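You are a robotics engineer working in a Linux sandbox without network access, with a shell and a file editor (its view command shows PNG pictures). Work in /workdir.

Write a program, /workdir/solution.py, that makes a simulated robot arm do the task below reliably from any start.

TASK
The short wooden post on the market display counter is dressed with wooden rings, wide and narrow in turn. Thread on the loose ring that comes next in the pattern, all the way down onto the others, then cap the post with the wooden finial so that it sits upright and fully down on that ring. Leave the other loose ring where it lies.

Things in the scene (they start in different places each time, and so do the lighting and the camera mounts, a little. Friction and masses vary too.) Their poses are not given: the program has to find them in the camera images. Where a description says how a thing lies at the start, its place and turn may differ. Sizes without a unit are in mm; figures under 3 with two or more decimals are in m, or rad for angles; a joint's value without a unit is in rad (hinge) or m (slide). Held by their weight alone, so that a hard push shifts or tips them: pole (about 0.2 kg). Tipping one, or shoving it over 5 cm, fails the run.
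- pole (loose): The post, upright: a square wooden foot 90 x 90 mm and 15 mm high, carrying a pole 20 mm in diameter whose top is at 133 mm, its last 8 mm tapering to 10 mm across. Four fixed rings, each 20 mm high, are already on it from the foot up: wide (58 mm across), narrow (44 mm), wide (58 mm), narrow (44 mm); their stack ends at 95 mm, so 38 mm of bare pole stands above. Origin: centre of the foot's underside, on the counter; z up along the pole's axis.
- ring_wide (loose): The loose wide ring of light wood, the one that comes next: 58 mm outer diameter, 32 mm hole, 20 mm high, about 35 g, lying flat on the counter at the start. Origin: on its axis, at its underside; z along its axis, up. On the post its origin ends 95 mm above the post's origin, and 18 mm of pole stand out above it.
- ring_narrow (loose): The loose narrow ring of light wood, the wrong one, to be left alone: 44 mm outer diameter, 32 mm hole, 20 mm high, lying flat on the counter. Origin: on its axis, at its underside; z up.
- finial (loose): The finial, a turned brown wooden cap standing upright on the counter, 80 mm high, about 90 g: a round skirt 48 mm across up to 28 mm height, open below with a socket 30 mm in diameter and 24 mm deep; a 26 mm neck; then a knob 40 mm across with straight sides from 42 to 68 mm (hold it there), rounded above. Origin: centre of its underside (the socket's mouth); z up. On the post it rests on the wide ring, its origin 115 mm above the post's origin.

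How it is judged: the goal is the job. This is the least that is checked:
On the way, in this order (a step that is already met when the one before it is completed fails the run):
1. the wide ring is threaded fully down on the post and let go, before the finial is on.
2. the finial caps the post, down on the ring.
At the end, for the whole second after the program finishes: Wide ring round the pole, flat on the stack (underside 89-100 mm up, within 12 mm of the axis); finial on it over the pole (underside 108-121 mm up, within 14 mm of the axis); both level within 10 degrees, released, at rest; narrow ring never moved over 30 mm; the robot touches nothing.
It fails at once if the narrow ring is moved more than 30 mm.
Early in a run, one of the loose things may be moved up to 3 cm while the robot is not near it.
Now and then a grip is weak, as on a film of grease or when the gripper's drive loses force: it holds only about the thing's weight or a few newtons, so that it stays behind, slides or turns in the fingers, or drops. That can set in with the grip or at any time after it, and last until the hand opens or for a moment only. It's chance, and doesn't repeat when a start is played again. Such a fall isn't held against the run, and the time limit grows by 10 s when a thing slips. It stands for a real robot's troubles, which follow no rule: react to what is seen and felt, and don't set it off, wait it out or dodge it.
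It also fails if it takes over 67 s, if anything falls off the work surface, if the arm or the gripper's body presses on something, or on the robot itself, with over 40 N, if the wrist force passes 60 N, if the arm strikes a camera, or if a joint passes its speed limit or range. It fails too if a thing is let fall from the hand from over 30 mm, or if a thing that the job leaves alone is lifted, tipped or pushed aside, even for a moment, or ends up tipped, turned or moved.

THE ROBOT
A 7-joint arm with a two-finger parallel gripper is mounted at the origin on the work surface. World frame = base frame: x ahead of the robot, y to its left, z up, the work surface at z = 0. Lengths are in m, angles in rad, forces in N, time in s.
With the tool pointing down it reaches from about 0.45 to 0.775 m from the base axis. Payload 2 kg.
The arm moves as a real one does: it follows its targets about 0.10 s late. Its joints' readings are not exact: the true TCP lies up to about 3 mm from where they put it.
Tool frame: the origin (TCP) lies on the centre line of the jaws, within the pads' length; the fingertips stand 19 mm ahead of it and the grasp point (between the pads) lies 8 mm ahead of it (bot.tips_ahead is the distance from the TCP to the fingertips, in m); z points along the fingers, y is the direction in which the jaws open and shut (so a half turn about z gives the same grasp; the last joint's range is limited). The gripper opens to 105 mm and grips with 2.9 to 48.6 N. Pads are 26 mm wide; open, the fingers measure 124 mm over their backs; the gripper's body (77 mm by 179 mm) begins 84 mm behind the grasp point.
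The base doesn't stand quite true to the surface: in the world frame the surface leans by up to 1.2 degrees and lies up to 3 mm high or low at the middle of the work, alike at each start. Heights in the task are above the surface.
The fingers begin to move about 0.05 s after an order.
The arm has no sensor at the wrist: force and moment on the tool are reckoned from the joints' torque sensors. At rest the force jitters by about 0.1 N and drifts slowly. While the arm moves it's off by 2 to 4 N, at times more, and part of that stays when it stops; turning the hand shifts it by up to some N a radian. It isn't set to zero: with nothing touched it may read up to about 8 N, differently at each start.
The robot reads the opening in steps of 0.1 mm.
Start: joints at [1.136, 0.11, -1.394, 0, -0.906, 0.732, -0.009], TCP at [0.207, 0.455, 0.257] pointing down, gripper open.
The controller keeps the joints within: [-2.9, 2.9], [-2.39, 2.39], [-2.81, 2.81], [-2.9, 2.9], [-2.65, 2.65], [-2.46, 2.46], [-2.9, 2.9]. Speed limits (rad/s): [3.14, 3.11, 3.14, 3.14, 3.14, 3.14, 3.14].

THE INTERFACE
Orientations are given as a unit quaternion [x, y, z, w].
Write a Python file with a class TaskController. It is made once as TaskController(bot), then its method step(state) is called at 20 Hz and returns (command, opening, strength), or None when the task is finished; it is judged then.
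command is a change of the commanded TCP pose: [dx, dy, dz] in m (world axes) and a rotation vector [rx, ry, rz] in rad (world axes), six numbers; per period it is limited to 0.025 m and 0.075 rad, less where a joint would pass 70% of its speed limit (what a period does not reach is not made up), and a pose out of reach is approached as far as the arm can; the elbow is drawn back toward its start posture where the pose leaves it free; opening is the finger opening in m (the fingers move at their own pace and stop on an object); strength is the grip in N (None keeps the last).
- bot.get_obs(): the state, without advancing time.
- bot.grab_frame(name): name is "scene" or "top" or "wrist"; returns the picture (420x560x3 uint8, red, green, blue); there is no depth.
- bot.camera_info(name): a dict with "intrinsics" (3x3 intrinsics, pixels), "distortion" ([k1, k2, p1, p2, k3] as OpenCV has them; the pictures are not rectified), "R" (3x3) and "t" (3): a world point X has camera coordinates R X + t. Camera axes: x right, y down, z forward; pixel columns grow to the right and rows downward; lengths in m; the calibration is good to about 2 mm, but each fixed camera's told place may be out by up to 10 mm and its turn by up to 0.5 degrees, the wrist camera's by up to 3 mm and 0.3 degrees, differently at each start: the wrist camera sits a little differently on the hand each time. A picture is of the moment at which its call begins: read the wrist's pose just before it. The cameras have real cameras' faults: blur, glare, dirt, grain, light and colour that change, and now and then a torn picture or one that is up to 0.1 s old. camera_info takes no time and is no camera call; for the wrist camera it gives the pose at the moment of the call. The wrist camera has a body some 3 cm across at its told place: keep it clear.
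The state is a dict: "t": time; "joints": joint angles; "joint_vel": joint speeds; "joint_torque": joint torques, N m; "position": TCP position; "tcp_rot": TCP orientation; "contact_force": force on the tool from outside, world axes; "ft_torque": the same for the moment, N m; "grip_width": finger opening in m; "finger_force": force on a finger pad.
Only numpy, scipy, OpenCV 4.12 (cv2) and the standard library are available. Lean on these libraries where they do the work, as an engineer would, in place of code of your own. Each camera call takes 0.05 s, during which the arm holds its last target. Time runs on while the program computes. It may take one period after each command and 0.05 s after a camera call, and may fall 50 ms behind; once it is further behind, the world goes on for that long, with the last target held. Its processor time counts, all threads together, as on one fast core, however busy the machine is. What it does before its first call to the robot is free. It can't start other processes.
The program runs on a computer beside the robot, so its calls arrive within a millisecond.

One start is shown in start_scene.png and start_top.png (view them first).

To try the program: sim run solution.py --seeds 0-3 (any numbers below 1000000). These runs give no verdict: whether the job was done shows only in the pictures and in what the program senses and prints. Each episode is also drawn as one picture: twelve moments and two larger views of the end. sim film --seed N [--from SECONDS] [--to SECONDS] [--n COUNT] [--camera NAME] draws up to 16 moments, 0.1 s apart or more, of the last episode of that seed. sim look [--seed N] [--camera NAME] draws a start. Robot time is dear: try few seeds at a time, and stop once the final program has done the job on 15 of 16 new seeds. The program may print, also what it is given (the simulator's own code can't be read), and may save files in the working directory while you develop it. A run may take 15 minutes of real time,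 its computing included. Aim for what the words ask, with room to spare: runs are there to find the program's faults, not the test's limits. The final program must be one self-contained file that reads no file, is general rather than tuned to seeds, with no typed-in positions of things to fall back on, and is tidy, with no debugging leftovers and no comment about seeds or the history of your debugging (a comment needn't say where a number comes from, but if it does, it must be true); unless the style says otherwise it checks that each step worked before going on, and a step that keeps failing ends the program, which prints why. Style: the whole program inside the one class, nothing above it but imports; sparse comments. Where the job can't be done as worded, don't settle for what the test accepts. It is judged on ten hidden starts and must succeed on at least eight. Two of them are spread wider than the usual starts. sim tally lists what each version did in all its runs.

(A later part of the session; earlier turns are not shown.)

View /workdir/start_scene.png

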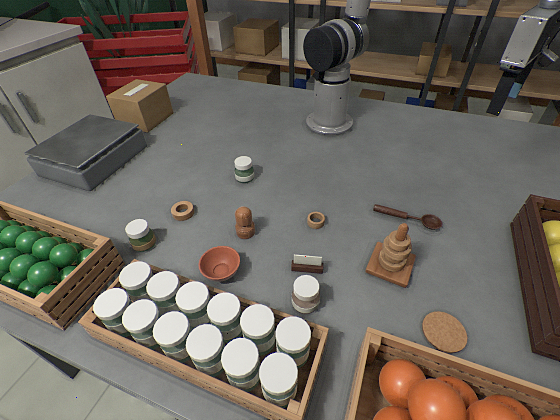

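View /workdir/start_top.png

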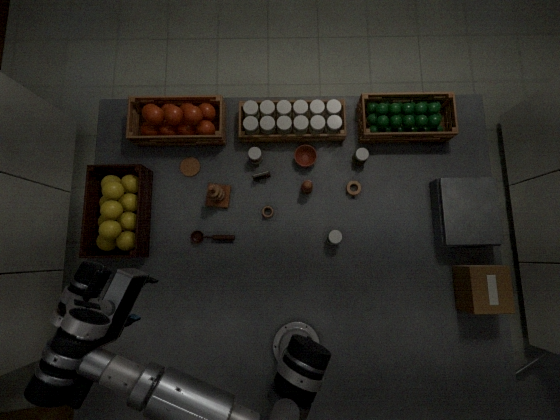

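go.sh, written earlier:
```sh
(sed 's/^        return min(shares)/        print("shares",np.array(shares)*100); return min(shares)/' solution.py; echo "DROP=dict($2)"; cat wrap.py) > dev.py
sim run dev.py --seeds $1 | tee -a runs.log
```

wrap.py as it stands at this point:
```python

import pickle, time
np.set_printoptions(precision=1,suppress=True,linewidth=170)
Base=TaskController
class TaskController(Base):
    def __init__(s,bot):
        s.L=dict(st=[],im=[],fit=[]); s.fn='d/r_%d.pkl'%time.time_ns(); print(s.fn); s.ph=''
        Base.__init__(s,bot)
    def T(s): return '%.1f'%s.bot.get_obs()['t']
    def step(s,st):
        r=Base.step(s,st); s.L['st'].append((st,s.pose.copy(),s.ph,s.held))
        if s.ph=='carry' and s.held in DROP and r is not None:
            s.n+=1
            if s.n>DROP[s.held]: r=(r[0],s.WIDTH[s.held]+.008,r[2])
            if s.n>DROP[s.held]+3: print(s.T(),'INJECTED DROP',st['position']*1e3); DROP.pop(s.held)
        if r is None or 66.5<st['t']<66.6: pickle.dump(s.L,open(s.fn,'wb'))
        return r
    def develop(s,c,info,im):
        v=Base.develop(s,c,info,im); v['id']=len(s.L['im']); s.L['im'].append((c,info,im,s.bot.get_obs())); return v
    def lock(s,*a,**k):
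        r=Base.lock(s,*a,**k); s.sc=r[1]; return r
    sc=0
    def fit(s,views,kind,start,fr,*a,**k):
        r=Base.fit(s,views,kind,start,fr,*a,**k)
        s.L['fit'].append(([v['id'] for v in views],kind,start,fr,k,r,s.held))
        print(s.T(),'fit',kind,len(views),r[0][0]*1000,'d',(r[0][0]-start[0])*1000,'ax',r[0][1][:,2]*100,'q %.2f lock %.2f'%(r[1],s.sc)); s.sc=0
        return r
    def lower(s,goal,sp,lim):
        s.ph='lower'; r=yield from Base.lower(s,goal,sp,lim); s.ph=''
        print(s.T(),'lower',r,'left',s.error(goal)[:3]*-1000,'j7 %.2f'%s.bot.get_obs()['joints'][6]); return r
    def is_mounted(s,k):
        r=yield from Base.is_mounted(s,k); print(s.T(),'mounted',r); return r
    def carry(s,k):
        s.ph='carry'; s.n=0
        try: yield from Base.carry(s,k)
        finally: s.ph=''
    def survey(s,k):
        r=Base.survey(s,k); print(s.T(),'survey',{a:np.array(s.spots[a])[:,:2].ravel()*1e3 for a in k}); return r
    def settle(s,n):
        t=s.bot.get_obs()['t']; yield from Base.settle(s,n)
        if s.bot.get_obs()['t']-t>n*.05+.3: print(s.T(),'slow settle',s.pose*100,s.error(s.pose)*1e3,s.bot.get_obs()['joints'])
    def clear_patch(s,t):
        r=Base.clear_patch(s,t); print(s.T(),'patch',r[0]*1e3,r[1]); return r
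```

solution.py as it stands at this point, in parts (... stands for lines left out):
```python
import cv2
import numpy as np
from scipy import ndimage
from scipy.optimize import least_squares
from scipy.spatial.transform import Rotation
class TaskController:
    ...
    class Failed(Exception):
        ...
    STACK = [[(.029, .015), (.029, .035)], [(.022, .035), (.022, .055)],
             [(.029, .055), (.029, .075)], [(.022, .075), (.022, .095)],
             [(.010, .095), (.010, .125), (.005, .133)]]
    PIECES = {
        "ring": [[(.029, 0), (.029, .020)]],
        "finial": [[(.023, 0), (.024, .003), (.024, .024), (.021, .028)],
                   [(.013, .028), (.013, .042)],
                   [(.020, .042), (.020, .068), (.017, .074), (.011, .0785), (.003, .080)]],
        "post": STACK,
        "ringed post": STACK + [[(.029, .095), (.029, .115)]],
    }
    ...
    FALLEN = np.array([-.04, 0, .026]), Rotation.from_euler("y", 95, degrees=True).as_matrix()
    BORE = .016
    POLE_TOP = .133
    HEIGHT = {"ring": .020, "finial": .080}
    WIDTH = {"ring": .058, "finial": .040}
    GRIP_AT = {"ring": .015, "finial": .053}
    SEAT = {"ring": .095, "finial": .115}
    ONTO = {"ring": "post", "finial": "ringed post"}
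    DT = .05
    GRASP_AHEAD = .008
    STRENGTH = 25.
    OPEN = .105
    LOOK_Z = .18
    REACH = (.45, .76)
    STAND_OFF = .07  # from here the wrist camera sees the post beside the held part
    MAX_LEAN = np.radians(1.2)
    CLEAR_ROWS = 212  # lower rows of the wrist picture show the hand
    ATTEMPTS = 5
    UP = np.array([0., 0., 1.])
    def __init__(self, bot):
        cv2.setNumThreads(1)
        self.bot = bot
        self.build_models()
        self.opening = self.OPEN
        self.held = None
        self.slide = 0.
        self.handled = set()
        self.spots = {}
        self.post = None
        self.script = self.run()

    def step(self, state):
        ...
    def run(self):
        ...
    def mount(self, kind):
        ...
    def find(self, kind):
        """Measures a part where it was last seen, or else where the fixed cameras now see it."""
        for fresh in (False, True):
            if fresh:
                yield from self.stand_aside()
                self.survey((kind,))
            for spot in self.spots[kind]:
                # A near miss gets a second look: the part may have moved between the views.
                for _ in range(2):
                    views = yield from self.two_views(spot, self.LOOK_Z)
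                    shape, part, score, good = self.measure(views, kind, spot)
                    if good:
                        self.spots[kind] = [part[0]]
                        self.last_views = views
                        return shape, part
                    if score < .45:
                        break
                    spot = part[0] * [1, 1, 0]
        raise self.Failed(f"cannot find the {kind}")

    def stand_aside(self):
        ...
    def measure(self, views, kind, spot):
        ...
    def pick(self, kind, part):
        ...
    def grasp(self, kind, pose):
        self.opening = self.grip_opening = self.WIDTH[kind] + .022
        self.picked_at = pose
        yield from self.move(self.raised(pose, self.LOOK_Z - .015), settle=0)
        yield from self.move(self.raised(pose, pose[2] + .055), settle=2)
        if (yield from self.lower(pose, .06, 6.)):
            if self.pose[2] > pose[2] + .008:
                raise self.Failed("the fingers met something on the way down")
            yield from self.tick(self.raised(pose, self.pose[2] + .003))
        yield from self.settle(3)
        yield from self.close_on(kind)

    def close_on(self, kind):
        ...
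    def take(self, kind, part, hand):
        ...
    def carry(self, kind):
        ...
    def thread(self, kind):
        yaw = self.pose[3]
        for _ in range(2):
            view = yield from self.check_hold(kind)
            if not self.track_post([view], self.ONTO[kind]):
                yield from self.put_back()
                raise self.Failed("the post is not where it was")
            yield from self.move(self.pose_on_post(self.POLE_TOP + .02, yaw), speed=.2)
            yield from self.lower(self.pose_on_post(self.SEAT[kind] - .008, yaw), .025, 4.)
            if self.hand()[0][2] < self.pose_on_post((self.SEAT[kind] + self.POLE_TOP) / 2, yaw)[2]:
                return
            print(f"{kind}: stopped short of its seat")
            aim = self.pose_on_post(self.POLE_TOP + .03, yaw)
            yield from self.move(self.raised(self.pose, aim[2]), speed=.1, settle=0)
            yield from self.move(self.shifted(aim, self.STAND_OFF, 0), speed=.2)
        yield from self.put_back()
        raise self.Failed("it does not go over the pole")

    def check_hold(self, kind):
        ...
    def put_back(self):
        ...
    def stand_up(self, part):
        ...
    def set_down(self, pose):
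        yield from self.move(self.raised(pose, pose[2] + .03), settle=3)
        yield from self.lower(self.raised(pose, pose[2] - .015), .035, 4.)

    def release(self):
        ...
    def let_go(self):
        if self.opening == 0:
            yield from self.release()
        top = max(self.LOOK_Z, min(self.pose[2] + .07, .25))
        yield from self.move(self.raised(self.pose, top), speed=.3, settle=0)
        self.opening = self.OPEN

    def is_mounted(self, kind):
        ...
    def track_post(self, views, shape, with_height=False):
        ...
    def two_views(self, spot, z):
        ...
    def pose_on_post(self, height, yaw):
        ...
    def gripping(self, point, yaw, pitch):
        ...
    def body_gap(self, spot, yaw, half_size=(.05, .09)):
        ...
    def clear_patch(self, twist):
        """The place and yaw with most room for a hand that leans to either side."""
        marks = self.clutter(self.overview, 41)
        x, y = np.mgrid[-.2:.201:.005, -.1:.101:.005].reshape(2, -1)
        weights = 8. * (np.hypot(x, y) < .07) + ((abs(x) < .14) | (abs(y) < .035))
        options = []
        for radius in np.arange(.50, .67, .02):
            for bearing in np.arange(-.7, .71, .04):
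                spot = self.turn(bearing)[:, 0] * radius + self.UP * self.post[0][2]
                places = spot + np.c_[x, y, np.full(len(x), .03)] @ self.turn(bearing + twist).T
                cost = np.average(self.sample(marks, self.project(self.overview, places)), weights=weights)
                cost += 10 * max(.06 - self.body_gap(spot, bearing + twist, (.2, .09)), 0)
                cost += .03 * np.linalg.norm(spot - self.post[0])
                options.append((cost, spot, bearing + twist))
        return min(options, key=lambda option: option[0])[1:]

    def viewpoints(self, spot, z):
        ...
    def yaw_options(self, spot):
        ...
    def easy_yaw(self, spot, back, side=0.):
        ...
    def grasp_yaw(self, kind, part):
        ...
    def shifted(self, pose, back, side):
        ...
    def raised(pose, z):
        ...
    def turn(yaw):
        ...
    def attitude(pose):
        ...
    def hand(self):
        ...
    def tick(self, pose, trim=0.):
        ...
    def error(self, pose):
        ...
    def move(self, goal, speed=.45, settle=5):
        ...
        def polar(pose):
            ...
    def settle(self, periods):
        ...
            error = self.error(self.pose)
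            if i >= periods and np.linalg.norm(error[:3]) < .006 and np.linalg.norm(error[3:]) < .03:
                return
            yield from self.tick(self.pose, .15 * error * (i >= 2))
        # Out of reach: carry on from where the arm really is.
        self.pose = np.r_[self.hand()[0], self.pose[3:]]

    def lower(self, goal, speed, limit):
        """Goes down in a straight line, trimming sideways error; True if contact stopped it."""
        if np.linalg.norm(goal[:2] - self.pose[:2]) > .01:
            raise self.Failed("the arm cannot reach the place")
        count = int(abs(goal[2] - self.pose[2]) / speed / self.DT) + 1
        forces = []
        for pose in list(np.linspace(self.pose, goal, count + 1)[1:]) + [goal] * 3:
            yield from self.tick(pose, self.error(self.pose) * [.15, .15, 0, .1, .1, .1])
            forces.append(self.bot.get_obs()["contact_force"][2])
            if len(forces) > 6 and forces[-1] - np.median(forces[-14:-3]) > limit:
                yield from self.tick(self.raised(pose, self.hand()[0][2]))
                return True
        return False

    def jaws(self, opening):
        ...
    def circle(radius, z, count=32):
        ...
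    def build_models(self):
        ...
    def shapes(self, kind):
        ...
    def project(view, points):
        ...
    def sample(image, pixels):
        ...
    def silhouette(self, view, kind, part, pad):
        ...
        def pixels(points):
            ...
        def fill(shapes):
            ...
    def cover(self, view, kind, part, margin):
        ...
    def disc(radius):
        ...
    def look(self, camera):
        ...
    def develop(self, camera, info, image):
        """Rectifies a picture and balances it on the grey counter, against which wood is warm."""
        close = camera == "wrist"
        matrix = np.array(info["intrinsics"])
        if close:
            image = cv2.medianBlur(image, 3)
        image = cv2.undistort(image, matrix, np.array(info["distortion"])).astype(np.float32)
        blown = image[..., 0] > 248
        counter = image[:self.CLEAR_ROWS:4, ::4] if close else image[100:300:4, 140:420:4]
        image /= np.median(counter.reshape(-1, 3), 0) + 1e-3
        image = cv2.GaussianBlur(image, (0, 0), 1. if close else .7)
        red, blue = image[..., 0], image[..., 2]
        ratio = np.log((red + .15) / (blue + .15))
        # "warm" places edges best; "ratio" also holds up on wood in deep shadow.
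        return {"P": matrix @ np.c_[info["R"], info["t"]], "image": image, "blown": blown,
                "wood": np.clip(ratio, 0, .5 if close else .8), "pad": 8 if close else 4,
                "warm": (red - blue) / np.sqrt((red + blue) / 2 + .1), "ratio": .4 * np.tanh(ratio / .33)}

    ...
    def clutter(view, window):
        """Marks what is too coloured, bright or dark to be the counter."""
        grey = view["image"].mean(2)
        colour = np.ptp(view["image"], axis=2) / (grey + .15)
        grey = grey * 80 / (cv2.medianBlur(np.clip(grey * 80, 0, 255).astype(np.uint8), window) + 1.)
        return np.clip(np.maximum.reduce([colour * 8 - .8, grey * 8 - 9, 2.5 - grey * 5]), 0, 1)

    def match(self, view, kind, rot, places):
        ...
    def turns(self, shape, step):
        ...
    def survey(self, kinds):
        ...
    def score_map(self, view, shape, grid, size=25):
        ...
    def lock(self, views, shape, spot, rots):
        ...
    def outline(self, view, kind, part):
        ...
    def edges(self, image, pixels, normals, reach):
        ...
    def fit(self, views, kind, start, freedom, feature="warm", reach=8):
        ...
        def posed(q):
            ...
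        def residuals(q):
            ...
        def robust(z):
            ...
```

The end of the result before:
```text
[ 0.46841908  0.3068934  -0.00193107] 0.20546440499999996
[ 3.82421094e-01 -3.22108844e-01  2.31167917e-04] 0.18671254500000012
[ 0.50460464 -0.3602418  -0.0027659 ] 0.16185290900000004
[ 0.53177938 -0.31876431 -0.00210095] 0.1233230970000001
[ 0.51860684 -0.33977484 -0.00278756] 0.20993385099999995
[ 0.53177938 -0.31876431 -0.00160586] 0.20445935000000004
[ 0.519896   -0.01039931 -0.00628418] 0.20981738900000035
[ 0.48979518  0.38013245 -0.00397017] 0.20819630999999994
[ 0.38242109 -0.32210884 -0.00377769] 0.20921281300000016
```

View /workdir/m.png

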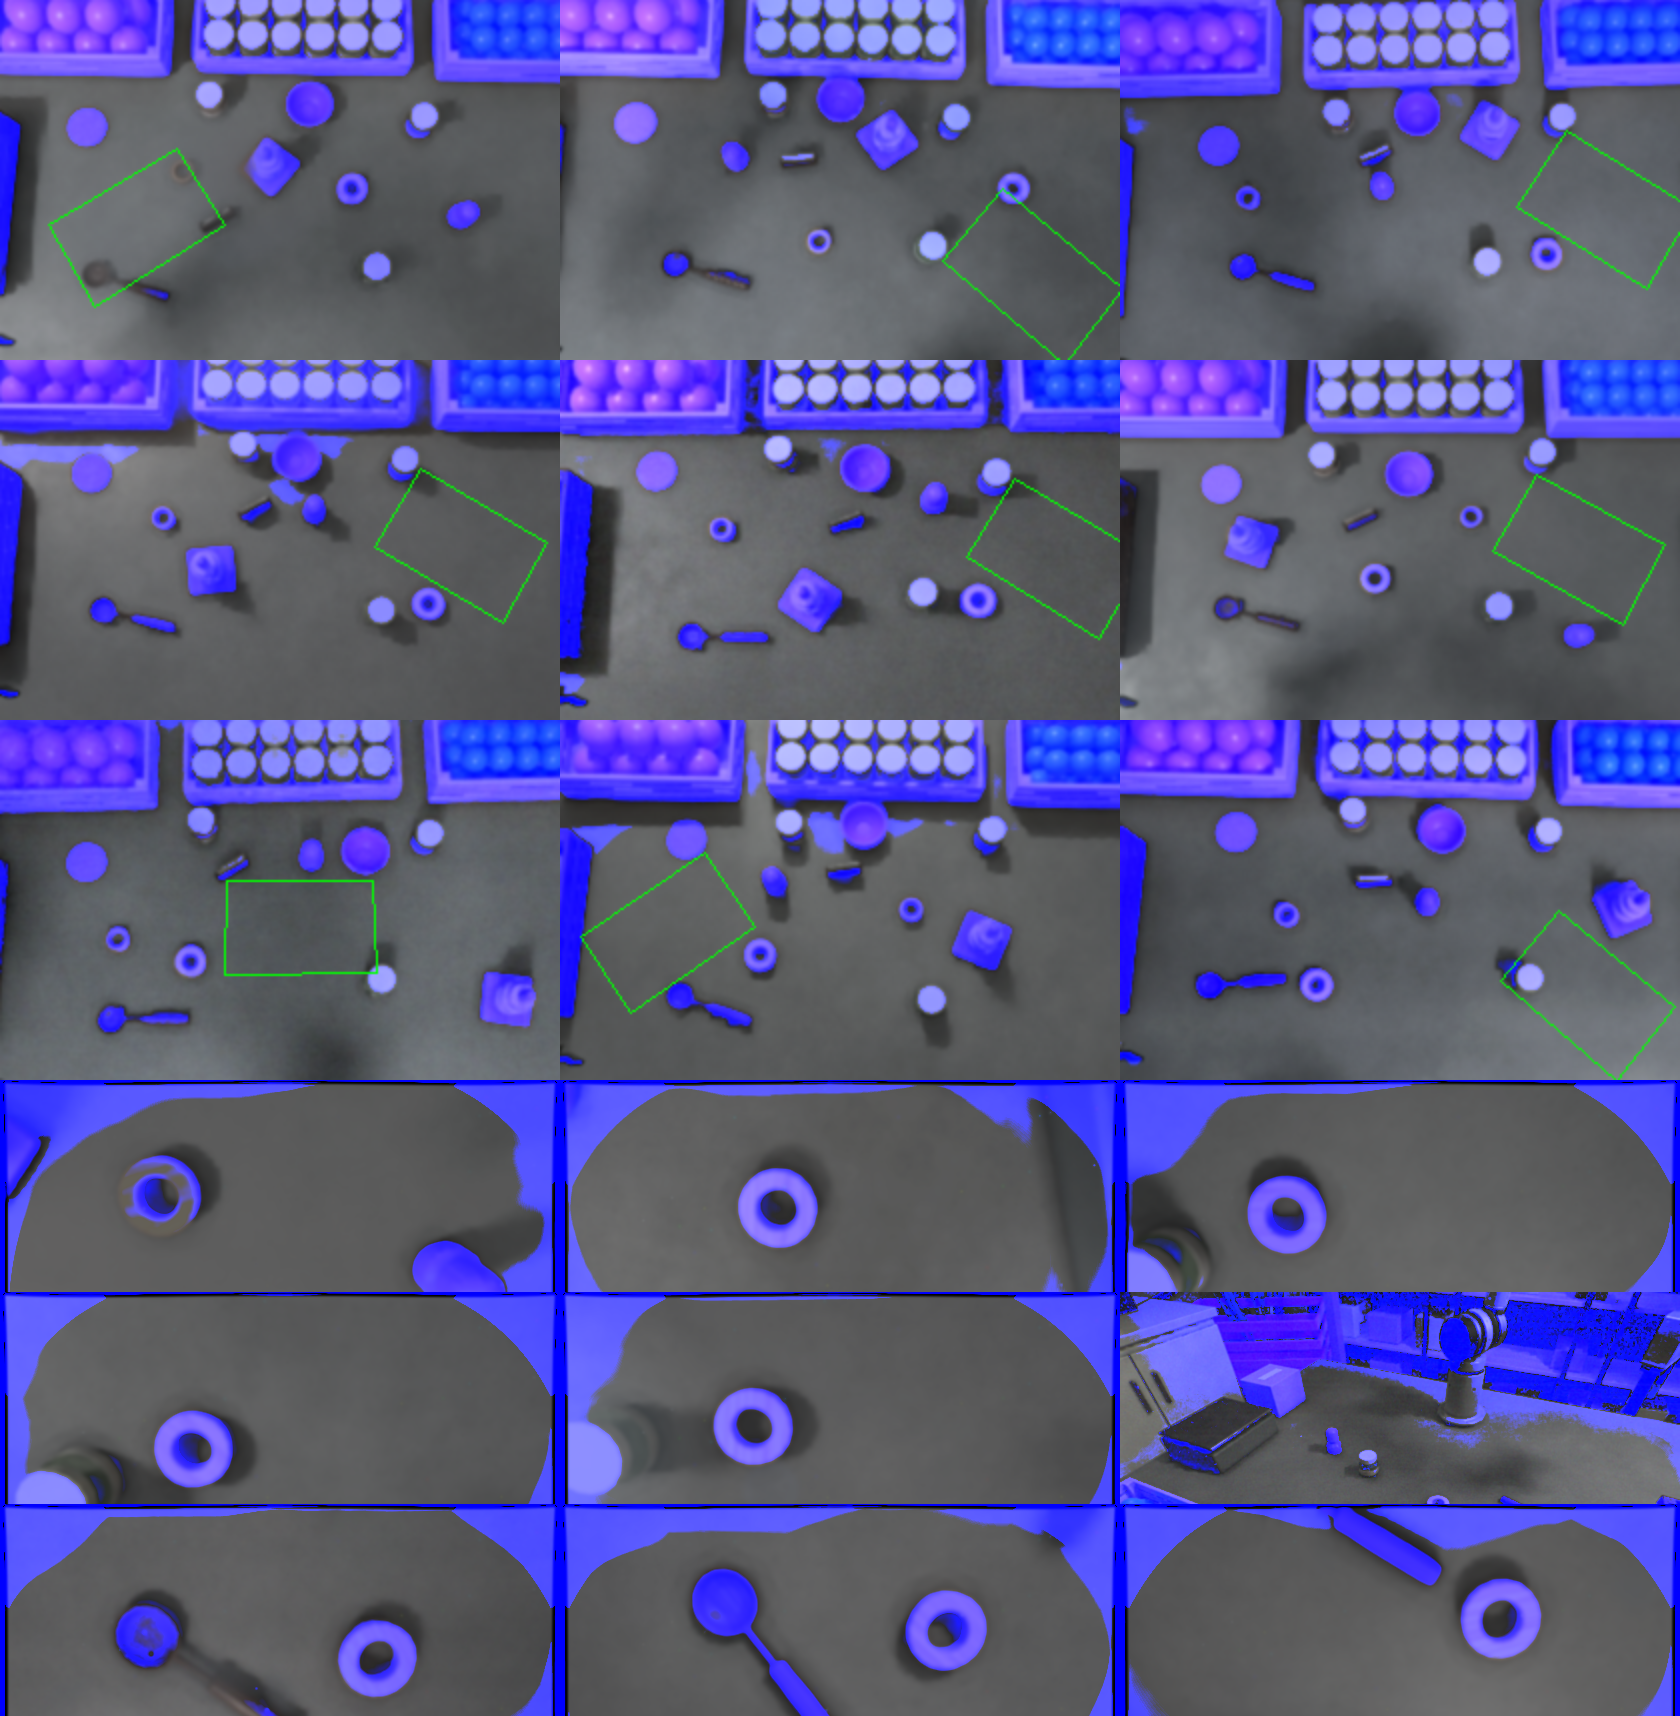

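```bash
cd /workdir; python3 - <<'E'
s=open('solution.py').read()
def rep(a,b):
    global s
    assert s.count(a)==1,a
    s=s.replace(a,b)
rep('''        image = cv2.undistort(image, matrix, np.array(info["distortion"])).astype(np.float32)
''','''        maps = cv2.initUndistortRectifyMap(matrix, np.array(info["distortion"]), None, matrix,
                                           image.shape[1::-1], cv2.CV_16SC2)
        image = cv2.remap(image, *maps, cv2.INTER_LINEAR, borderMode=cv2.BORDER_REFLECT).astype(np.float32)
''')
rep("np.arange(-.7, .71, .04)","np.arange(-.56, .57, .04)")
rep("colour * 8 - .8","colour * 10 - .8")
open('solution.py','w').write(s)
E
bash go.sh 8-9 finial=26 | grep -v "fit .* 1 \["; bash go.sh 11-12 ring=30 | grep -v "fit .* 1 \["
```

```text
seed 8: ran (69.29 s, 3.34 s of it while the program computed)
  peaks (forces smoothed over 0.04 s; joint_speed as a share of its limit): {'wrist_N': 27.33, 'joint_speed': 0.46}
  printed:
    d/r_1799214204810104461.pkl
    1.3 survey {'post': array([ 558., -398.,  702.,  -42.,  802., -314.]), 'ring': array([ 398.,  198.,  698.,  374.,  702., -242.]), 'finial': array([562., -10., 530., 262., 406., 198.])}
    6.9 fit post 2 [ 556.  -392.1   -3.8] d [ 0.   1.9 -3.8] ax [ -2.   -1.5 100. ] q 0.79 lock 0.79
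    10.8 fit ring 2 [408.3 206.1  -0.2] d [ 0.3  0.1 -0.2] ax [ -0.   0. 100.] q 0.88 lock 0.90
    13.2 lower False left [-1.2  0.2 -0.9] j7 -0.18
    21.8 lower True left [ 0.9  0.9 13.7] j7 -0.19
    24.6 fit ringed post 2 [ 556.  -392.1   -3.8] d [ 0.5  1.4 -0. ] ax [ -1.7  -1.3 100. ] q 0.59 lock 0.87
    24.7 fit ringed post 2 [ 556.  -392.    -4.1] d [ 0.   0.  -0.3] ax [ -1.7  -1.3 100. ] q 0.60 lock 0.00
    shares [100.   93.1]
    24.7 mounted True
    27.6 fit finial 2 [555.3  -6.7  -2.3] d [-0.7 -0.7 -2.3] ax [ -0.  -0. 100.] q 0.78 lock 0.85
    29.7 lower False left [-0.8 -0.9 -1.2] j7 -0.18
    32.4 INJECTED DROP [ 557.2 -133.2  214.7]
    finial: it slipped out of the fingers
    37.0 survey {'finial': array([ 566., -246.,  698.,  -46.,  582., -382.])}
    40.2 fit fallen 2 [ 560.9 -244.1   -2.5] d [-1.1 -0.1 -2.5] ax [  0.  -0. 100.] q 0.85 lock 0.88
    43.5 lower False left [-0.5  1.  -0.6] j7 1.11
    44.1 patch [ 548.8 -111.3   -3.8] -1.7707963267948963
    47.3 lower True left [ 0.2  0.7 14.1] j7 1.56
    52.8 lower True left [ 0.3 -0.9 16.6] j7 2.28
    56.7 fit finial 2 [ 552.  -110.1   -4.6] d [ 1.2 -0.8 -1.9] ax [ -0.  -0. 100.] q 0.78 lock 0.45
    58.9 lower False left [-0.8  0.  -2. ] j7 1.56
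    65.0 lower True left [-0.7 -1.2  4.4] j7 1.56
    67.9 fit ringed post 2 [ 558.1 -393.9   -3.8] d [ 1.1 -0.1 -0. ] ax [ -1.7  -1.3 100. ] q 0.89 lock 0.77
    shares [95.2 83.2]
    67.9 mounted True
    done: ring and finial are on the post
seed 9: ran (64.61 s, 4.01 s of it while the program computed)
  peaks (forces smoothed over 0.04 s; joint_speed as a share of its limit): {'wrist_N': 27.95, 'joint_speed': 0.54}
  printed:
    d/r_1799214205185559894.pkl
    1.5 survey {'post': array([ 666., -150.,  702.,    6.,  658.,  370.]), 'ring': array([ 558.,   30.,  666.,  374.,  458., -278.]), 'finial': array([ 458., -274.,  562.,   34.,  670.,  362.])}
    6.2 fit post 2 [ 664.2 -158.8   -0. ] d [ 0.2 -0.8 -0. ] ax [-4.  -1.2 99.9] q 0.72 lock 0.75
    8.5 fit ring 2 [543.4  46.7   2.6] d [-0.6  0.7  2.6] ax [  0.  -0. 100.] q 0.91 lock 0.89
    10.7 lower False left [-1.   0.8 -1.1] j7 -0.01
    17.1 lower True left [-0.2 -0.6 12.4] j7 -0.01
    20.0 fit ringed post 2 [ 664.2 -158.8    0. ] d [0.4 1.4 0. ] ax [ -2.   -0.6 100. ] q 0.61 lock 0.85
    20.0 fit ringed post 2 [ 664.1 -158.9    1.4] d [-0.  -0.   1.4] ax [ -2.   -0.6 100. ] q 0.58 lock 0.00
    shares [99.4 90.1]
    20.0 mounted True
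    22.2 fit finial 2 [ 454.4 -282.7   -5.2] d [-1.6 -0.7 -5.2] ax [ -0.  -0. 100.] q 0.60 lock 0.82
    24.5 lower False left [-1.3 -0.4 -1.1] j7 -0.36
    27.2 INJECTED DROP [ 581.5 -175.1  219.3]
    finial: it slipped out of the fingers
    32.1 survey {'finial': array([ 534., -102.,  674., -138.,  690.,    6.])}
    35.0 fit fallen 2 [ 525.8 -109.3   -3.1] d [-0.2 -1.3 -3.1] ax [ -0.  -0. 100.] q 0.73 lock 0.86
    37.2 lower False left [-1.  -0.7 -0.2] j7 -0.49
    37.8 patch [505.1 123.6   0. ] 1.8107963267948972
    42.0 lower True left [ 0.3 -1.4 15.4] j7 -1.58
    47.5 lower True left [ 0.4 -0.7 18.3] j7 -0.82
    51.5 fit finial 2 [506.2 125.8   0.5] d [1.1 0.2 3. ] ax [ -0.  -0. 100.] q 0.92 lock 0.44
    53.7 lower False left [-0.4 -1.7 -0.1] j7 -1.58
    60.4 lower True left [0.3 1.7 9.6] j7 -1.58
    63.3 fit ringed post 2 [ 664.3 -157.5    0. ] d [-1.2  0.6  0. ] ax [ -2.   -0.6 100. ] q 0.91 lock 0.75
    shares [96.5 82.7]
    63.3 mounted True
    done: ring and finial are on the post
seed 8 drawn, picture: /workdir/pics/film_34_8.png
seed 9 drawn, picture: /workdir/pics/film_34_9.png
2 run
seed 11: ran (56.23 s, 1.82 s of it while the program computed)
  peaks (forces smoothed over 0.04 s; joint_speed as a share of its limit): {'wrist_N': 15.51, 'joint_speed': 0.26}
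  printed:
    d/r_1799214314650262438.pkl
    1.2 survey {'post': array([ 462., -410.,  686.,    2.,  654.,  370.]), 'ring': array([ 426., -174.,  662.,  370.,  486.,   82.]), 'finial': array([458., 158., 662., 358., 482.,  82.])}
    6.5 fit post 2 [ 465.5 -408.4   -7.7] d [-0.5 -0.4 -7.7] ax [-3.4  0.7 99.9] q 0.95 lock 0.78
    8.8 fit ring 2 [ 431.2 -194.5   -3.5] d [-0.8 -0.5 -3.5] ax [  0.   0. 100.] q 0.96 lock 0.87
    11.2 lower False left [-1.   0.1 -1.1] j7 -0.01
    14.1 INJECTED DROP [ 409.2 -359.8  172.9]
    ring: it slipped out of the fingers
    17.7 fit ringed post 2 [ 465.1 -408.2   -7.7] d [-0.4  0.3  0. ] ax [ -2.1   0.4 100. ] q 0.85 lock 0.62
    17.7 fit ringed post 2 [ 465.2 -408.2   -7.6] d [ 0.1 -0.   0.1] ax [ -2.1   0.4 100. ] q 0.85 lock 0.00
    shares [ 1.2 10.5]
    17.7 mounted False
    19.9 survey {'ring': array([ 662.,  370.,  398., -350.,  674.,    2.])}
    23.0 fit ring 2 [674.2 378.4  10.9] d [-1.8  0.4 10.9] ax [ -0.  -0. 100.] q 0.22 lock 0.43
    27.7 fit ring 2 [ 400.  -351.1   -4.8] d [-2.   0.9 -4.8] ax [ -0.   0. 100.] q 0.91 lock 0.84
    30.1 lower False left [-1.   0.3 -1. ] j7 -0.01
    35.8 lower True left [-0.9 -0.9 12. ] j7 -0.01
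    38.7 fit ringed post 2 [ 464.4 -407.7   -7.7] d [-0.3  0.6  0. ] ax [ -2.1   0.4 100. ] q 0.82 lock 0.84
    38.7 fit ringed post 2 [ 465.5 -408.5   -7.3] d [ 1.1 -0.8  0.5] ax [ -2.1   0.4 100. ] q 0.85 lock 0.00
    shares [97.9 87.5]
    38.7 mounted True
    42.4 fit finial 2 [464.8 159.9  -3.8] d [ 0.8 -0.1 -3.8] ax [ -0.  -0. 100.] q 0.90 lock 0.90
    44.6 lower False left [-1.   0.2 -1. ] j7 0.17
    52.0 lower True left [0.7 0.2 9.8] j7 0.17
    54.9 fit ringed post 2 [ 465.4 -408.1   -7.7] d [ 0.7 -0.3 -0. ] ax [ -2.1   0.4 100. ] q 0.79 lock 0.80
    shares [99.7 97.2]
    54.9 mounted True
    done: ring and finial are on the post
seed 12: ran (53.75 s, 1.7 s of it while the program computed)
  peaks (forces smoothed over 0.04 s; joint_speed as a share of its limit): {'wrist_N': 21.12, 'joint_speed': 0.42}
  printed:
    d/r_1799214314446239165.pkl
    1.4 survey {'post': array([ 426., -202.,  702.,  -46.,  666.,  426.]), 'ring': array([574., -82., 670., 430., 510., 310.]), 'finial': array([514., 106., 510., 310., 574., -78.])}
    5.6 fit post 2 [ 444.3 -198.8   -3.7] d [ 2.3  1.2 -3.7] ax [ -1.6  -0.9 100. ] q 0.69 lock 0.84
    8.0 fit ring 2 [575.3 -87.7   2.4] d [-0.7  0.3  2.4] ax [ -0.   0. 100.] q 0.91 lock 0.91
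    10.3 lower False left [-0.9  0.1 -1.1] j7 -0.01
    13.2 INJECTED DROP [ 381.7 -170.2  178.6]
    ring: it slipped out of the fingers
    16.9 fit ringed post 2 [ 445.1 -199.2   -3.7] d [-1.2 -0.4 -0. ] ax [ -1.6  -0.9 100. ] q 0.94 lock 0.63
    16.9 fit ringed post 2 [ 445.1 -199.2   -4. ] d [-0.  -0.  -0.4] ax [ -1.6  -0.9 100. ] q 0.91 lock 0.00
    shares [20.2  3.8]
    16.9 mounted False
    18.9 survey {'ring': array([ 670.,  430.,  362., -174.,  694.,  -50.])}
    21.6 fit ring 2 [669.2 420.7  -4.4] d [-0.8 -1.3 -4.4] ax [ -0.   0. 100.] q 0.17 lock 0.41
    26.0 fit ring 2 [ 360.3 -185.1   -3.1] d [ 0.3 -1.1 -3.1] ax [ -0.   0. 100.] q 0.82 lock 0.88
    28.4 lower False left [-1.2 -0.1 -0.1] j7 -0.36
    34.7 lower True left [-0.2 -0.3 10.2] j7 -0.89
    38.0 fit ringed post 2 [ 443.4 -198.3   -3.7] d [-2.2  1.  -0. ] ax [ -1.6  -0.9 100. ] q 0.64 lock 0.88
    38.1 fit ringed post 2 [ 443.4 -198.3   -4.1] d [-0.   0.  -0.4] ax [ -1.6  -0.9 100. ] q 0.63 lock 0.00
    shares [99.8 87.6]
    38.1 mounted True
    40.8 fit finial 2 [513.2 106.2  -2.1] d [-0.8  0.2 -2.1] ax [ -0.   0. 100.] q 0.86 lock 0.93
    42.9 lower False left [-1.1  0.9 -1.3] j7 -0.18
    49.5 lower True left [ 0.4 -0.3  6.6] j7 -0.19
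    52.4 fit ringed post 2 [ 443.5 -198.2   -3.7] d [-0.8  0.8  0. ] ax [ -1.6  -0.9 100. ] q 0.57 lock 0.79
    shares [97.5 87.3]
    52.4 mounted True
    done: ring and finial are on the post
seed 11 drawn, picture: /workdir/pics/film_36_11.png
seed 12 drawn, picture: /workdir/pics/film_36_12.png
2 run
```

```bash
cd /workdir; sim film --seed 8 --from 42 --to 55 --n 12
```

View /workdir/pics/film_34_9.png

```text
picture: /workdir/pics/part_2_8.png
```

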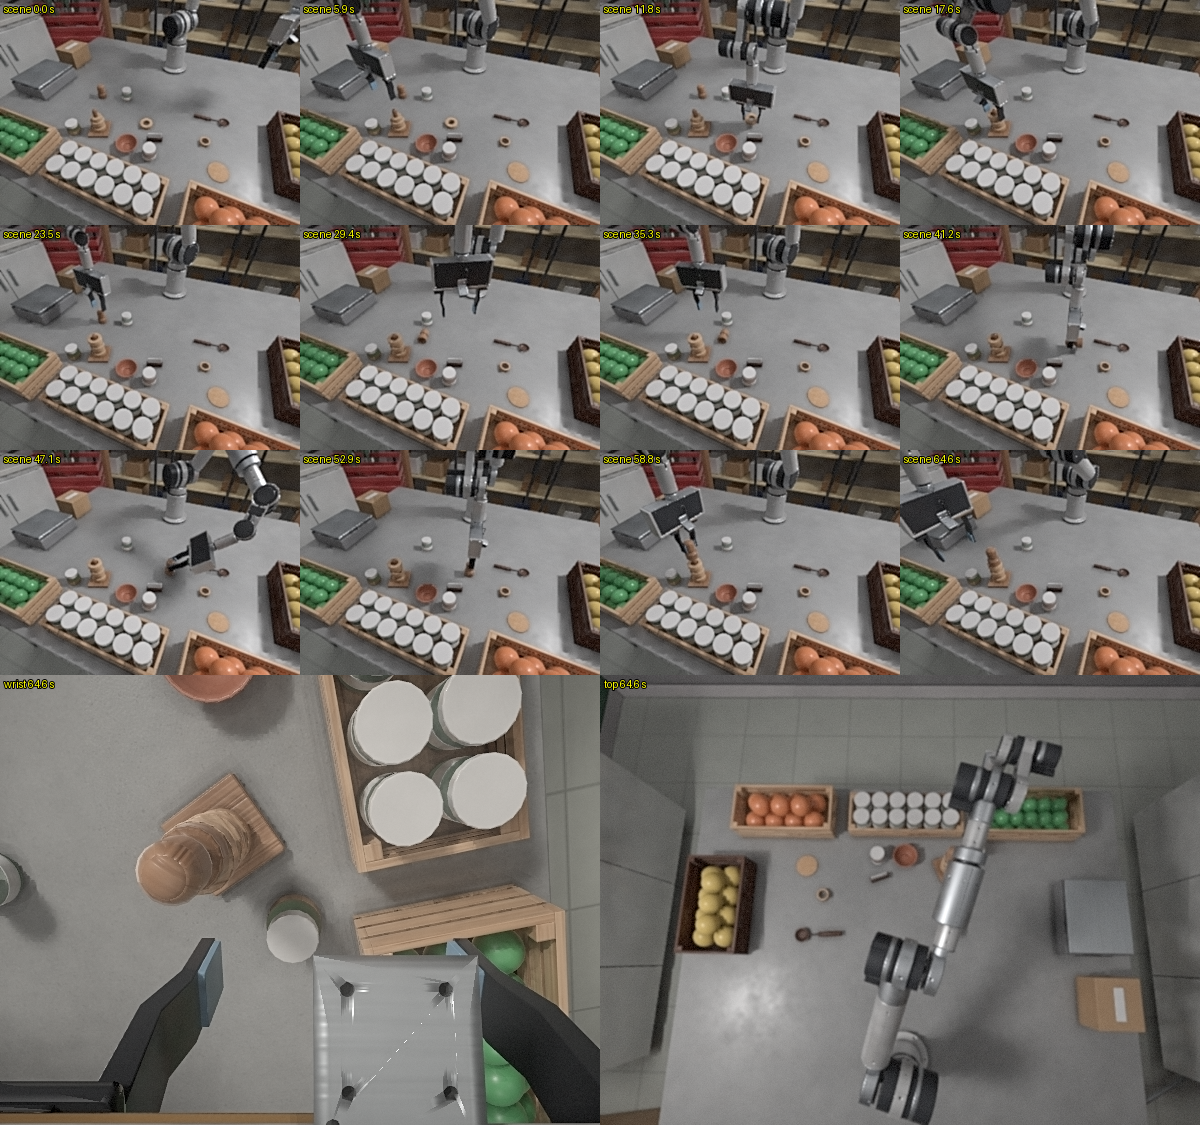

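```bash
cd /workdir; python3 - <<'E'
s=open('solution.py').read()
def rep(a,b):
    global s
    assert s.count(a)==1,a
    s=s.replace(a,b)
rep('''            if fresh:
                yield from self.stand_aside()
                self.survey((kind,))
''','''            if fresh:
                lost_at = self.pose[:3] * [1, 1, 0]
                yield from self.stand_aside()
                self.survey((kind,))
                self.spots[kind].sort(key=lambda spot: np.linalg.norm(spot - lost_at) > .25)
''')
rep('''        count = int(abs(goal[2] - self.pose[2]) / speed / self.DT) + 1
        forces = []
        for pose in list(np.linspace(self.pose, goal, count + 1)[1:]) + [goal] * 3:
''','''        heights = [self.pose[2]]
        while heights[-1] > goal[2]:
            pace = speed if heights[-1] > goal[2] + gentle else speed / 2
            heights.append(max(heights[-1] - pace * self.DT, goal[2]))
        forces = []
        for z in heights[1:] + [goal[2]] * 3:
            pose = self.raised(goal, z)
''')
rep("def lower(self, goal, speed, limit):","def lower(self, goal, speed, limit, gentle=.016):")
rep("Goes down in a straight line, trimming sideways error;","Goes straight down, the last part at half speed;")
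rep("- .008, yaw), .025, 4.)","- .008, yaw), .028, 4.)")
rep("self.raised(pose[2] - .015)" if False else "pose[2] - .015), .035, 4.)","pose[2] - .015), .04, 4., gentle=.022)")
rep("self.LOOK_Z - .015","self.LOOK_Z")
rep('''        self.opening = self.OPEN
        self.held = None
''','''        self.opening = self.grip_opening = self.OPEN
        self.pose = self.picked_at = None
        self.held = self.hold = self.hold_rot = None
''')
rep('''        self.post = None
''','''        self.post = self.overview = self.last_views = None
''')
rep('''        np.r_''' if False else '''            if self.hand()[0][2] < self.pose_on_post((''','''            if self.hand()[0][2] < self.pose_on_post((''')
open('solution.py','w').write(s)
s=open('wrap.py').read()
rep("def lower(s,goal,sp,lim):","def lower(s,goal,sp,lim,**k):"); rep("Base.lower(s,goal,sp,lim)","Base.lower(s,goal,sp,lim,**k)")
open('wrap.py','w').write(s)
E
sed -n 1,420p solution.py; awk 'length>110' solution.py
```

```text
import cv2
import numpy as np
from scipy import ndimage
from scipy.optimize import least_squares
from scipy.spatial.transform import Rotation


class TaskController:
    """Threads the wide ring on the post and caps it with the finial.

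    The fixed cameras find the parts and the wrist camera measures them, both by their outlines.
    A hand pose is [x, y, z, yaw, pitch]; a part's pose is (origin, rotation matrix).
    """

    class Failed(Exception):
        """A step did not work."""

    # Turned shapes as convex pieces, each a list of (radius, height).
    STACK = [[(.029, .015), (.029, .035)], [(.022, .035), (.022, .055)],
             [(.029, .055), (.029, .075)], [(.022, .075), (.022, .095)],
             [(.010, .095), (.010, .125), (.005, .133)]]
    PIECES = {
        "ring": [[(.029, 0), (.029, .020)]],
        "finial": [[(.023, 0), (.024, .003), (.024, .024), (.021, .028)],
                   [(.013, .028), (.013, .042)],
                   [(.020, .042), (.020, .068), (.017, .074), (.011, .0785), (.003, .080)]],
        "post": STACK,
        "ringed post": STACK + [[(.029, .095), (.029, .115)]],
    }
    # The finial on its side: its pose in a frame on the counter, x towards the knob.
    FALLEN = np.array([-.04, 0, .026]), Rotation.from_euler("y", 95, degrees=True).as_matrix()
    BORE = .016
    POLE_TOP = .133
    HEIGHT = {"ring": .020, "finial": .080}
    WIDTH = {"ring": .058, "finial": .040}
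    GRIP_AT = {"ring": .015, "finial": .053}
    SEAT = {"ring": .095, "finial": .115}
    ONTO = {"ring": "post", "finial": "ringed post"}

    DT = .05
    GRASP_AHEAD = .008
    STRENGTH = 25.
    OPEN = .105
    LOOK_Z = .18
    REACH = (.45, .76)
    STAND_OFF = .07  # from here the wrist camera sees the post beside the held part
    MAX_LEAN = np.radians(1.2)
    CLEAR_ROWS = 212  # lower rows of the wrist picture show the hand
    ATTEMPTS = 5
    UP = np.array([0., 0., 1.])

    def __init__(self, bot):
        cv2.setNumThreads(1)
        self.bot = bot
        self.build_models()
        self.opening = self.grip_opening = self.OPEN
        self.pose = self.picked_at = None
        self.held = self.hold = self.hold_rot = None
        self.slide = 0.
        self.handled = set()
        self.spots = {}
        self.post = self.overview = self.last_views = None
        self.script = self.run()

    def step(self, state):
        command = next(self.script, None)
        return None if command is None else (command, self.opening, self.STRENGTH)

    # ---- the job ----

    def run(self):
        position, rot = self.hand()
        self.pose = np.r_[position, np.arctan2(-rot[1, 0], -rot[0, 0]), 0]
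        try:
            self.overview = self.survey(("post", "ring", "finial"))
            _, self.post = yield from self.find("post")
            for kind in ("ring", "finial"):
                yield from self.mount(kind)
            print("done: ring and finial are on the post")
        except self.Failed as why:
            print("stopped:", why)

    def mount(self, kind):
        for _ in range(self.ATTEMPTS):
            may_be_on = True
            try:
                shape, part = yield from self.find(kind)
                may_be_on = False
                if shape == "fallen":
                    yield from self.stand_up(part)
                else:
                    yield from self.pick(kind, part)
                    yield from self.carry(kind)
                    may_be_on = True
                    yield from self.thread(kind)
            except self.Failed as why:
                print(f"{kind}: {why}")
            yield from self.let_go()
            if may_be_on and (yield from self.is_mounted(kind)):
                return
        raise self.Failed(f"the {kind} is not on the post after {self.ATTEMPTS} attempts")

    def find(self, kind):
        """Measures a part where it was last seen, or else where the fixed cameras now see it."""
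        for fresh in (False, True):
            if fresh:
                lost_at = self.pose[:3] * [1, 1, 0]
                yield from self.stand_aside()
                self.survey((kind,))
                self.spots[kind].sort(key=lambda spot: np.linalg.norm(spot - lost_at) > .25)
            for spot in self.spots[kind]:
                # A near miss gets a second look: the part may have moved between the views.
                for _ in range(2):
                    views = yield from self.two_views(spot, self.LOOK_Z)
                    shape, part, score, good = self.measure(views, kind, spot)
                    if good:
                        self.spots[kind] = [part[0]]
                        self.last_views = views
                        return shape, part
                    if score < .45:
                        break
                    spot = part[0] * [1, 1, 0]
        raise self.Failed(f"cannot find the {kind}")

    def stand_aside(self):
        """Swings the arm away so that the fixed cameras see what lay under it."""
        bearing = np.arctan2(self.pose[1], self.pose[0])
        swing = .8 if bearing < .3 else -.8
        position = self.turn(bearing + swing)[:2, 0] * .5
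        yield from self.move(np.r_[position, .25, self.pose[3] + swing, 0], settle=2)

    def measure(self, views, kind, spot):
        if kind != "post":
            views = [dict(view, wood=view["wood"] * ~self.cover(view, self.ONTO[kind], self.post, 3))
                     for view in views]
        locks = {shape: self.lock(views, shape, spot, self.turns(shape, 15)) for shape in self.shapes(kind)}
        shape = max(locks, key=lambda name: locks[name][1])
        start, score = locks[shape]
        lean = .015 if kind == "post" else 1e-4
        (origin, rot), quality = self.fit(views, shape, start, [.02, .02, .02, lean, lean, .2])
        tilt = np.cross(self.UP, rot[:, 2])
        excess = tilt * max(1 - self.MAX_LEAN / (np.linalg.norm(tilt) + 1e-9), 0)
        rot = Rotation.from_rotvec(-excess).as_matrix() @ rot
        return shape, (origin, rot), score, score > .6 and quality > .45 and abs(origin[2]) < .02

    def pick(self, kind, part):
        point = part[0] + self.UP * self.GRIP_AT[kind]
        yield from self.grasp(kind, self.gripping(point, self.grasp_yaw(kind, part), 0))
        view = self.look("wrist")
        position, rot = view["hand"]
        centred = part[0] - rot[:, 1] * (rot[:, 1] @ (part[0] - position))
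        seen, quality = self.fit([view], kind, (centred, part[1]), [.004, .004] + [1e-4] * 4, "ratio", 12)
        if quality < .35:
            raise self.Failed("it is not in the middle of the fingers")
        self.take(kind, seen, view["hand"])
        yield from self.move(self.raised(self.pose, self.pose[2] + .03), speed=.15, settle=2)
        yield from self.check_hold(kind)
        if self.bot.get_obs()["finger_force"] < self.STRENGTH / 3:
            yield from self.put_back()
            raise self.Failed("the grip is too weak to carry it")

    def grasp(self, kind, pose):
        self.opening = self.grip_opening = self.WIDTH[kind] + .022
        self.picked_at = pose
        yield from self.move(self.raised(pose, self.LOOK_Z), settle=0)
        yield from self.move(self.raised(pose, pose[2] + .055), settle=2)
        if (yield from self.lower(pose, .06, 6.)):
            if self.pose[2] > pose[2] + .008:
                raise self.Failed("the fingers met something on the way down")
            yield from self.tick(self.raised(pose, self.pose[2] + .003))
        yield from self.settle(3)
        yield from self.close_on(kind)

    def close_on(self, kind):
        yield from self.jaws(0.)
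        if abs(self.bot.get_obs()["grip_width"] - self.WIDTH[kind]) > .004:
            raise self.Failed("the grasp missed")

    def take(self, kind, part, hand):
        position, rot = hand
        self.held = kind
        self.handled.add(kind)
        self.hold = rot.T @ (part[0] - position)
        self.hold_rot = rot.T @ part[1]

    def carry(self, kind):
        yaw = self.easy_yaw(self.post[0], self.STAND_OFF)
        aim = self.pose_on_post(self.POLE_TOP + .025, yaw)
        yield from self.move(self.raised(self.pose, aim[2]), settle=0)
        yield from self.move(self.shifted(aim, self.STAND_OFF, 0), speed=.35)

    def thread(self, kind):
        yaw = self.pose[3]
        for _ in range(2):
            view = yield from self.check_hold(kind)
            if not self.track_post([view], self.ONTO[kind]):
                yield from self.put_back()
                raise self.Failed("the post is not where it was")
            yield from self.move(self.pose_on_post(self.POLE_TOP + .02, yaw), speed=.2)
            yield from self.lower(self.pose_on_post(self.SEAT[kind] - .008, yaw), .028, 4.)
            if self.hand()[0][2] < self.pose_on_post((self.SEAT[kind] + self.POLE_TOP) / 2, yaw)[2]:
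                return
            print(f"{kind}: stopped short of its seat")
            aim = self.pose_on_post(self.POLE_TOP + .03, yaw)
            yield from self.move(self.raised(self.pose, aim[2]), speed=.1, settle=0)
            yield from self.move(self.shifted(aim, self.STAND_OFF, 0), speed=.2)
        yield from self.put_back()
        raise self.Failed("it does not go over the pole")

    def check_hold(self, kind):
        """Allows for a small slide in the fingers; after a larger shift the part is set down."""
        view = self.look("wrist")
        position, rot = view["hand"]
        before = position + rot @ self.hold, rot @ self.hold_rot
        seen, quality = self.fit([view], kind, before, [2e-4, 2e-4, .02] + [1e-4] * 3, "ratio", 14)
        self.slide = max(before[0][2] - seen[0][2], 0)
        if quality < .35 or abs(before[0][2] - seen[0][2]) > .009:
            yield from self.put_back()
            raise self.Failed("it shifted in the fingers")
        return view

    def put_back(self):
        yield from self.move(self.raised(self.picked_at, self.pose[2]), speed=.35, settle=0)
        yield from self.move(self.raised(self.pose, min(self.pose[2], self.picked_at[2] + .04)))
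        yield from self.lower(self.picked_at, .035, 4.)

    def stand_up(self, part):
        """Lays the fallen finial on a clear patch, takes it again with the hand leaning and rights it."""
        origin, rot = part[0] + part[1] @ self.FALLEN[0], part[1] @ self.FALLEN[1]
        knob = origin + rot[:, 2] * .055 + self.UP * .004
        bearing, heading = np.arctan2(knob[1], knob[0]), np.arctan2(rot[1, 2], rot[0, 2])
        twist = (heading - bearing + np.pi / 2) % np.pi - np.pi / 2
        side = np.sign(np.cos(bearing + twist - heading))
        if self.body_gap(knob, bearing + twist) < .025:
            raise self.Failed("it has fallen too close to the post to be taken")
        yield from self.grasp("finial", self.gripping(knob, bearing + twist, 0))
        self.take("finial", (origin, rot), self.hand())

        spot, yaw = self.clear_patch(np.copysign(np.pi / 2, twist))
        knob = spot + self.UP * (knob[2] - self.post[0][2])
        yield from self.move(self.raised(self.pose, self.LOOK_Z), settle=0)
        yield from self.move(self.raised(self.gripping(knob, yaw, 0), self.LOOK_Z), settle=0)
        yield from self.set_down(self.gripping(knob, yaw, 0))
        position, rot = self.hand()
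        lying = position + rot @ self.hold, rot @ self.hold_rot
        knob = lying[0] + lying[1][:, 2] * .055 + self.UP * .004
        yield from self.release()
        yield from self.move(self.gripping(knob, yaw, side * np.pi / 4), settle=3)
        yield from self.close_on("finial")
        self.take("finial", lying, self.hand())

        upright = np.r_[0, 0, 0, yaw, side * (np.pi / 4 - np.arccos(self.FALLEN[1][2, 2]))]
        spot[2] = lying[0][2] - self.FALLEN[0][2]
        upright[:3] = spot - self.attitude(upright) @ self.hold
        yield from self.move(self.raised(self.pose, upright[2] + .04), settle=0)
        yield from self.move(self.raised(upright, upright[2] + .04), settle=0)
        yield from self.set_down(upright)
        self.spots["finial"] = [spot]

    def set_down(self, pose):
        yield from self.move(self.raised(pose, pose[2] + .03), settle=3)
        yield from self.lower(self.raised(pose, pose[2] - .015), .04, 4., gentle=.022)

    def release(self):
        self.held = None
        yield from self.jaws(self.grip_opening)

    def let_go(self):
        if self.opening == 0:
            yield from self.release()
        top = max(self.LOOK_Z, min(self.pose[2] + .07, .25))
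        yield from self.move(self.raised(self.pose, top), speed=.3, settle=0)
        self.opening = self.OPEN

    def is_mounted(self, kind):
        """Looks from two sides for wood where only the mounted part can put it."""
        views = yield from self.two_views(self.post[0], self.SEAT[kind] + self.HEIGHT[kind] + .065)
        if not any(self.track_post(views, shape, kind == "ring") for shape in ("ringed post", "post")):
            raise self.Failed("the post cannot be seen standing where it was")
        origin, rot = self.post
        shares = []
        for view in views:
            added = self.cover(view, kind, (origin + rot[:, 2] * self.SEAT[kind], rot), 0)
            added &= ~self.cover(view, self.ONTO[kind], self.post, 4)
            added[self.CLEAR_ROWS:] = False
            wood = view["wood"][added] > .06
            bare = ~wood & ~view["blown"][added]
            shares.append((wood.sum() + 1) / (wood.sum() + bare.sum() + 1))
        return min(shares) > .4

    def track_post(self, views, shape, with_height=False):
        start, score = self.lock(views, shape, self.post[0], [self.post[1]])
        post, quality = self.fit(views, shape, start, [.02, .02, 1e-4, 1e-4, 1e-4, .2])
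        if with_height:
            # A post that moved between its first two views was given a wrong height.
            other, agreement = self.fit(views, shape, post, [.02, .02, .02, 1e-4, 1e-4, .2])
            if abs(other[0][2] - post[0][2]) > .005 and agreement > quality:
                post, quality = other, agreement
        good = score > .5 and quality > .35
        if good:
            self.post = post
        return good

    def two_views(self, spot, z):
        views = []
        for pose in self.viewpoints(spot, z):
            yield from self.move(pose)
            views.append(self.look("wrist"))
        return views

    # ---- choosing poses ----

    def pose_on_post(self, height, yaw):
        """The hand pose that puts the held part's origin on the pole's axis at this height."""
        pose = np.array([0, 0, 0, yaw, 0.])
        target = self.post[0] + self.post[1][:, 2] * height + self.UP * self.slide
        pose[:3] = target - self.attitude(pose) @ self.hold
        return pose

    def gripping(self, point, yaw, pitch):
        pose = np.r_[point, yaw, pitch]
        pose[:3] -= self.attitude(pose)[:, 2] * self.GRASP_AHEAD
        return pose

    def body_gap(self, spot, yaw, half_size=(.05, .09)):
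        """Distance from the post's axis to the gripper's body, seen from above."""
        offset = self.turn(yaw).T @ (self.post[0] - spot)
        return np.linalg.norm(np.maximum(abs(offset[:2]) - half_size, 0))

    def clear_patch(self, twist):
        """The place and yaw with most room for a hand that leans to either side."""
        marks = self.clutter(self.overview, 41)
        x, y = np.mgrid[-.2:.201:.005, -.1:.101:.005].reshape(2, -1)
        weights = 8. * (np.hypot(x, y) < .07) + ((abs(x) < .14) | (abs(y) < .035))
        options = []
        for radius in np.arange(.50, .67, .02):
            for bearing in np.arange(-.56, .57, .04):
                spot = self.turn(bearing)[:, 0] * radius + self.UP * self.post[0][2]
                places = spot + np.c_[x, y, np.full(len(x), .03)] @ self.turn(bearing + twist).T
                cost = np.average(self.sample(marks, self.project(self.overview, places)), weights=weights)
                cost += 10 * max(.06 - self.body_gap(spot, bearing + twist, (.2, .09)), 0)
                cost += .03 * np.linalg.norm(spot - self.post[0])
                options.append((cost, spot, bearing + twist))
        return min(options, key=lambda option: option[0])[1:]

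    def viewpoints(self, spot, z):
        centre = np.array([spot[0], spot[1], z, self.easy_yaw(spot, .03, .08), 0])
        poses = [self.shifted(centre, .03, side) for side in (.06, -.09)]
        return sorted(poses, key=lambda pose: np.linalg.norm(pose[:2] - self.pose[:2]))

    def yaw_options(self, spot):
        """Yaws that the last joint allows at a spot, and how far it has to turn for each."""
        twists = np.radians(np.arange(-120, 121, 10))
        twist = self.pose[3] - np.arctan2(self.pose[1], self.pose[0])
        return np.arctan2(spot[1], spot[0]) + twists, abs(twists - twist) + .2 * abs(twists)

    def easy_yaw(self, spot, back, side=0.):
        yaws, cost = self.yaw_options(spot)
        for i, yaw in enumerate(yaws):
            for offset in (side, -side):
                radius = np.hypot(*self.shifted(np.r_[spot, yaw, 0], back, offset)[:2])
                cost[i] += 15 * abs(radius - np.clip(radius, *self.REACH))
        return yaws[cost.argmin()]

    def grasp_yaw(self, kind, part):
        """Keeps the fingers off whatever stands near and the gripper's body off the post."""
        yaws, cost = self.yaw_options(part[0])
        x, y = np.mgrid[-.02:.021:.004, .004:.037:.004].reshape(2, -1)
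        y = y + self.WIDTH[kind] / 2
        fingers = np.c_[np.r_[x, x], np.r_[y, -y], np.zeros(2 * len(x))]
        maps = [self.clutter(view, 201) * ~self.cover(view, kind, part, 6) for view in self.last_views]
        for marks in maps:
            marks[self.CLEAR_ROWS:] = .1
        for i, yaw in enumerate(yaws):
            rot = self.turn(yaw)
            places = part[0] + fingers @ rot.T + self.UP * (self.GRIP_AT[kind] - .005)
            cost[i] += 10 * np.mean([self.sample(m, self.project(view, places)).mean()
                                     for view, m in zip(self.last_views, maps)])
            cost[i] += 300 * max(.05 - self.body_gap(part[0], yaw), 0)
        return yaws[cost.argmin()]

    def shifted(self, pose, back, side):
        return pose + np.r_[self.turn(pose[3]) @ [-back, side, 0], 0, 0]

    @staticmethod
    def raised(pose, z):
        return np.r_[pose[:2], z, pose[3:]]

    @staticmethod
    def turn(yaw):
        return Rotation.from_euler("z", yaw).as_matrix()

    @staticmethod
    def attitude(pose):
        return Rotation.from_euler("ZY", [pose[3], np.pi + pose[4]]).as_matrix()

    # ---- moving ----

    def hand(self):
        state = self.bot.get_obs()
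        return np.array(state["position"]), Rotation.from_quat(state["tcp_rot"]).as_matrix()

    def tick(self, pose, trim=0.):
        """Commands one period of motion, and notices when the held part is lost."""
        spin = Rotation.from_matrix(self.attitude(pose) @ self.attitude(self.pose).T).as_rotvec()
        command = np.r_[pose[:3] - self.pose[:3], spin] + trim
        self.pose = pose
        yield command
        if self.held and self.bot.get_obs()["grip_width"] < self.WIDTH[self.held] - .015:
            # From low down it lands under the hand; from higher up it may bounce anywhere.
            position = self.hand()[0]
            self.spots[self.held] = [position * [1, 1, 0]] if position[2] < self.picked_at[2] + .06 else []
            self.held = None
            raise self.Failed("it slipped out of the fingers")

    def error(self, pose):
        position, rot = self.hand()
        return np.r_[pose[:3] - position, Rotation.from_matrix(self.attitude(pose) @ rot.T).as_rotvec()]

    def move(self, goal, speed=.45, settle=5):
```

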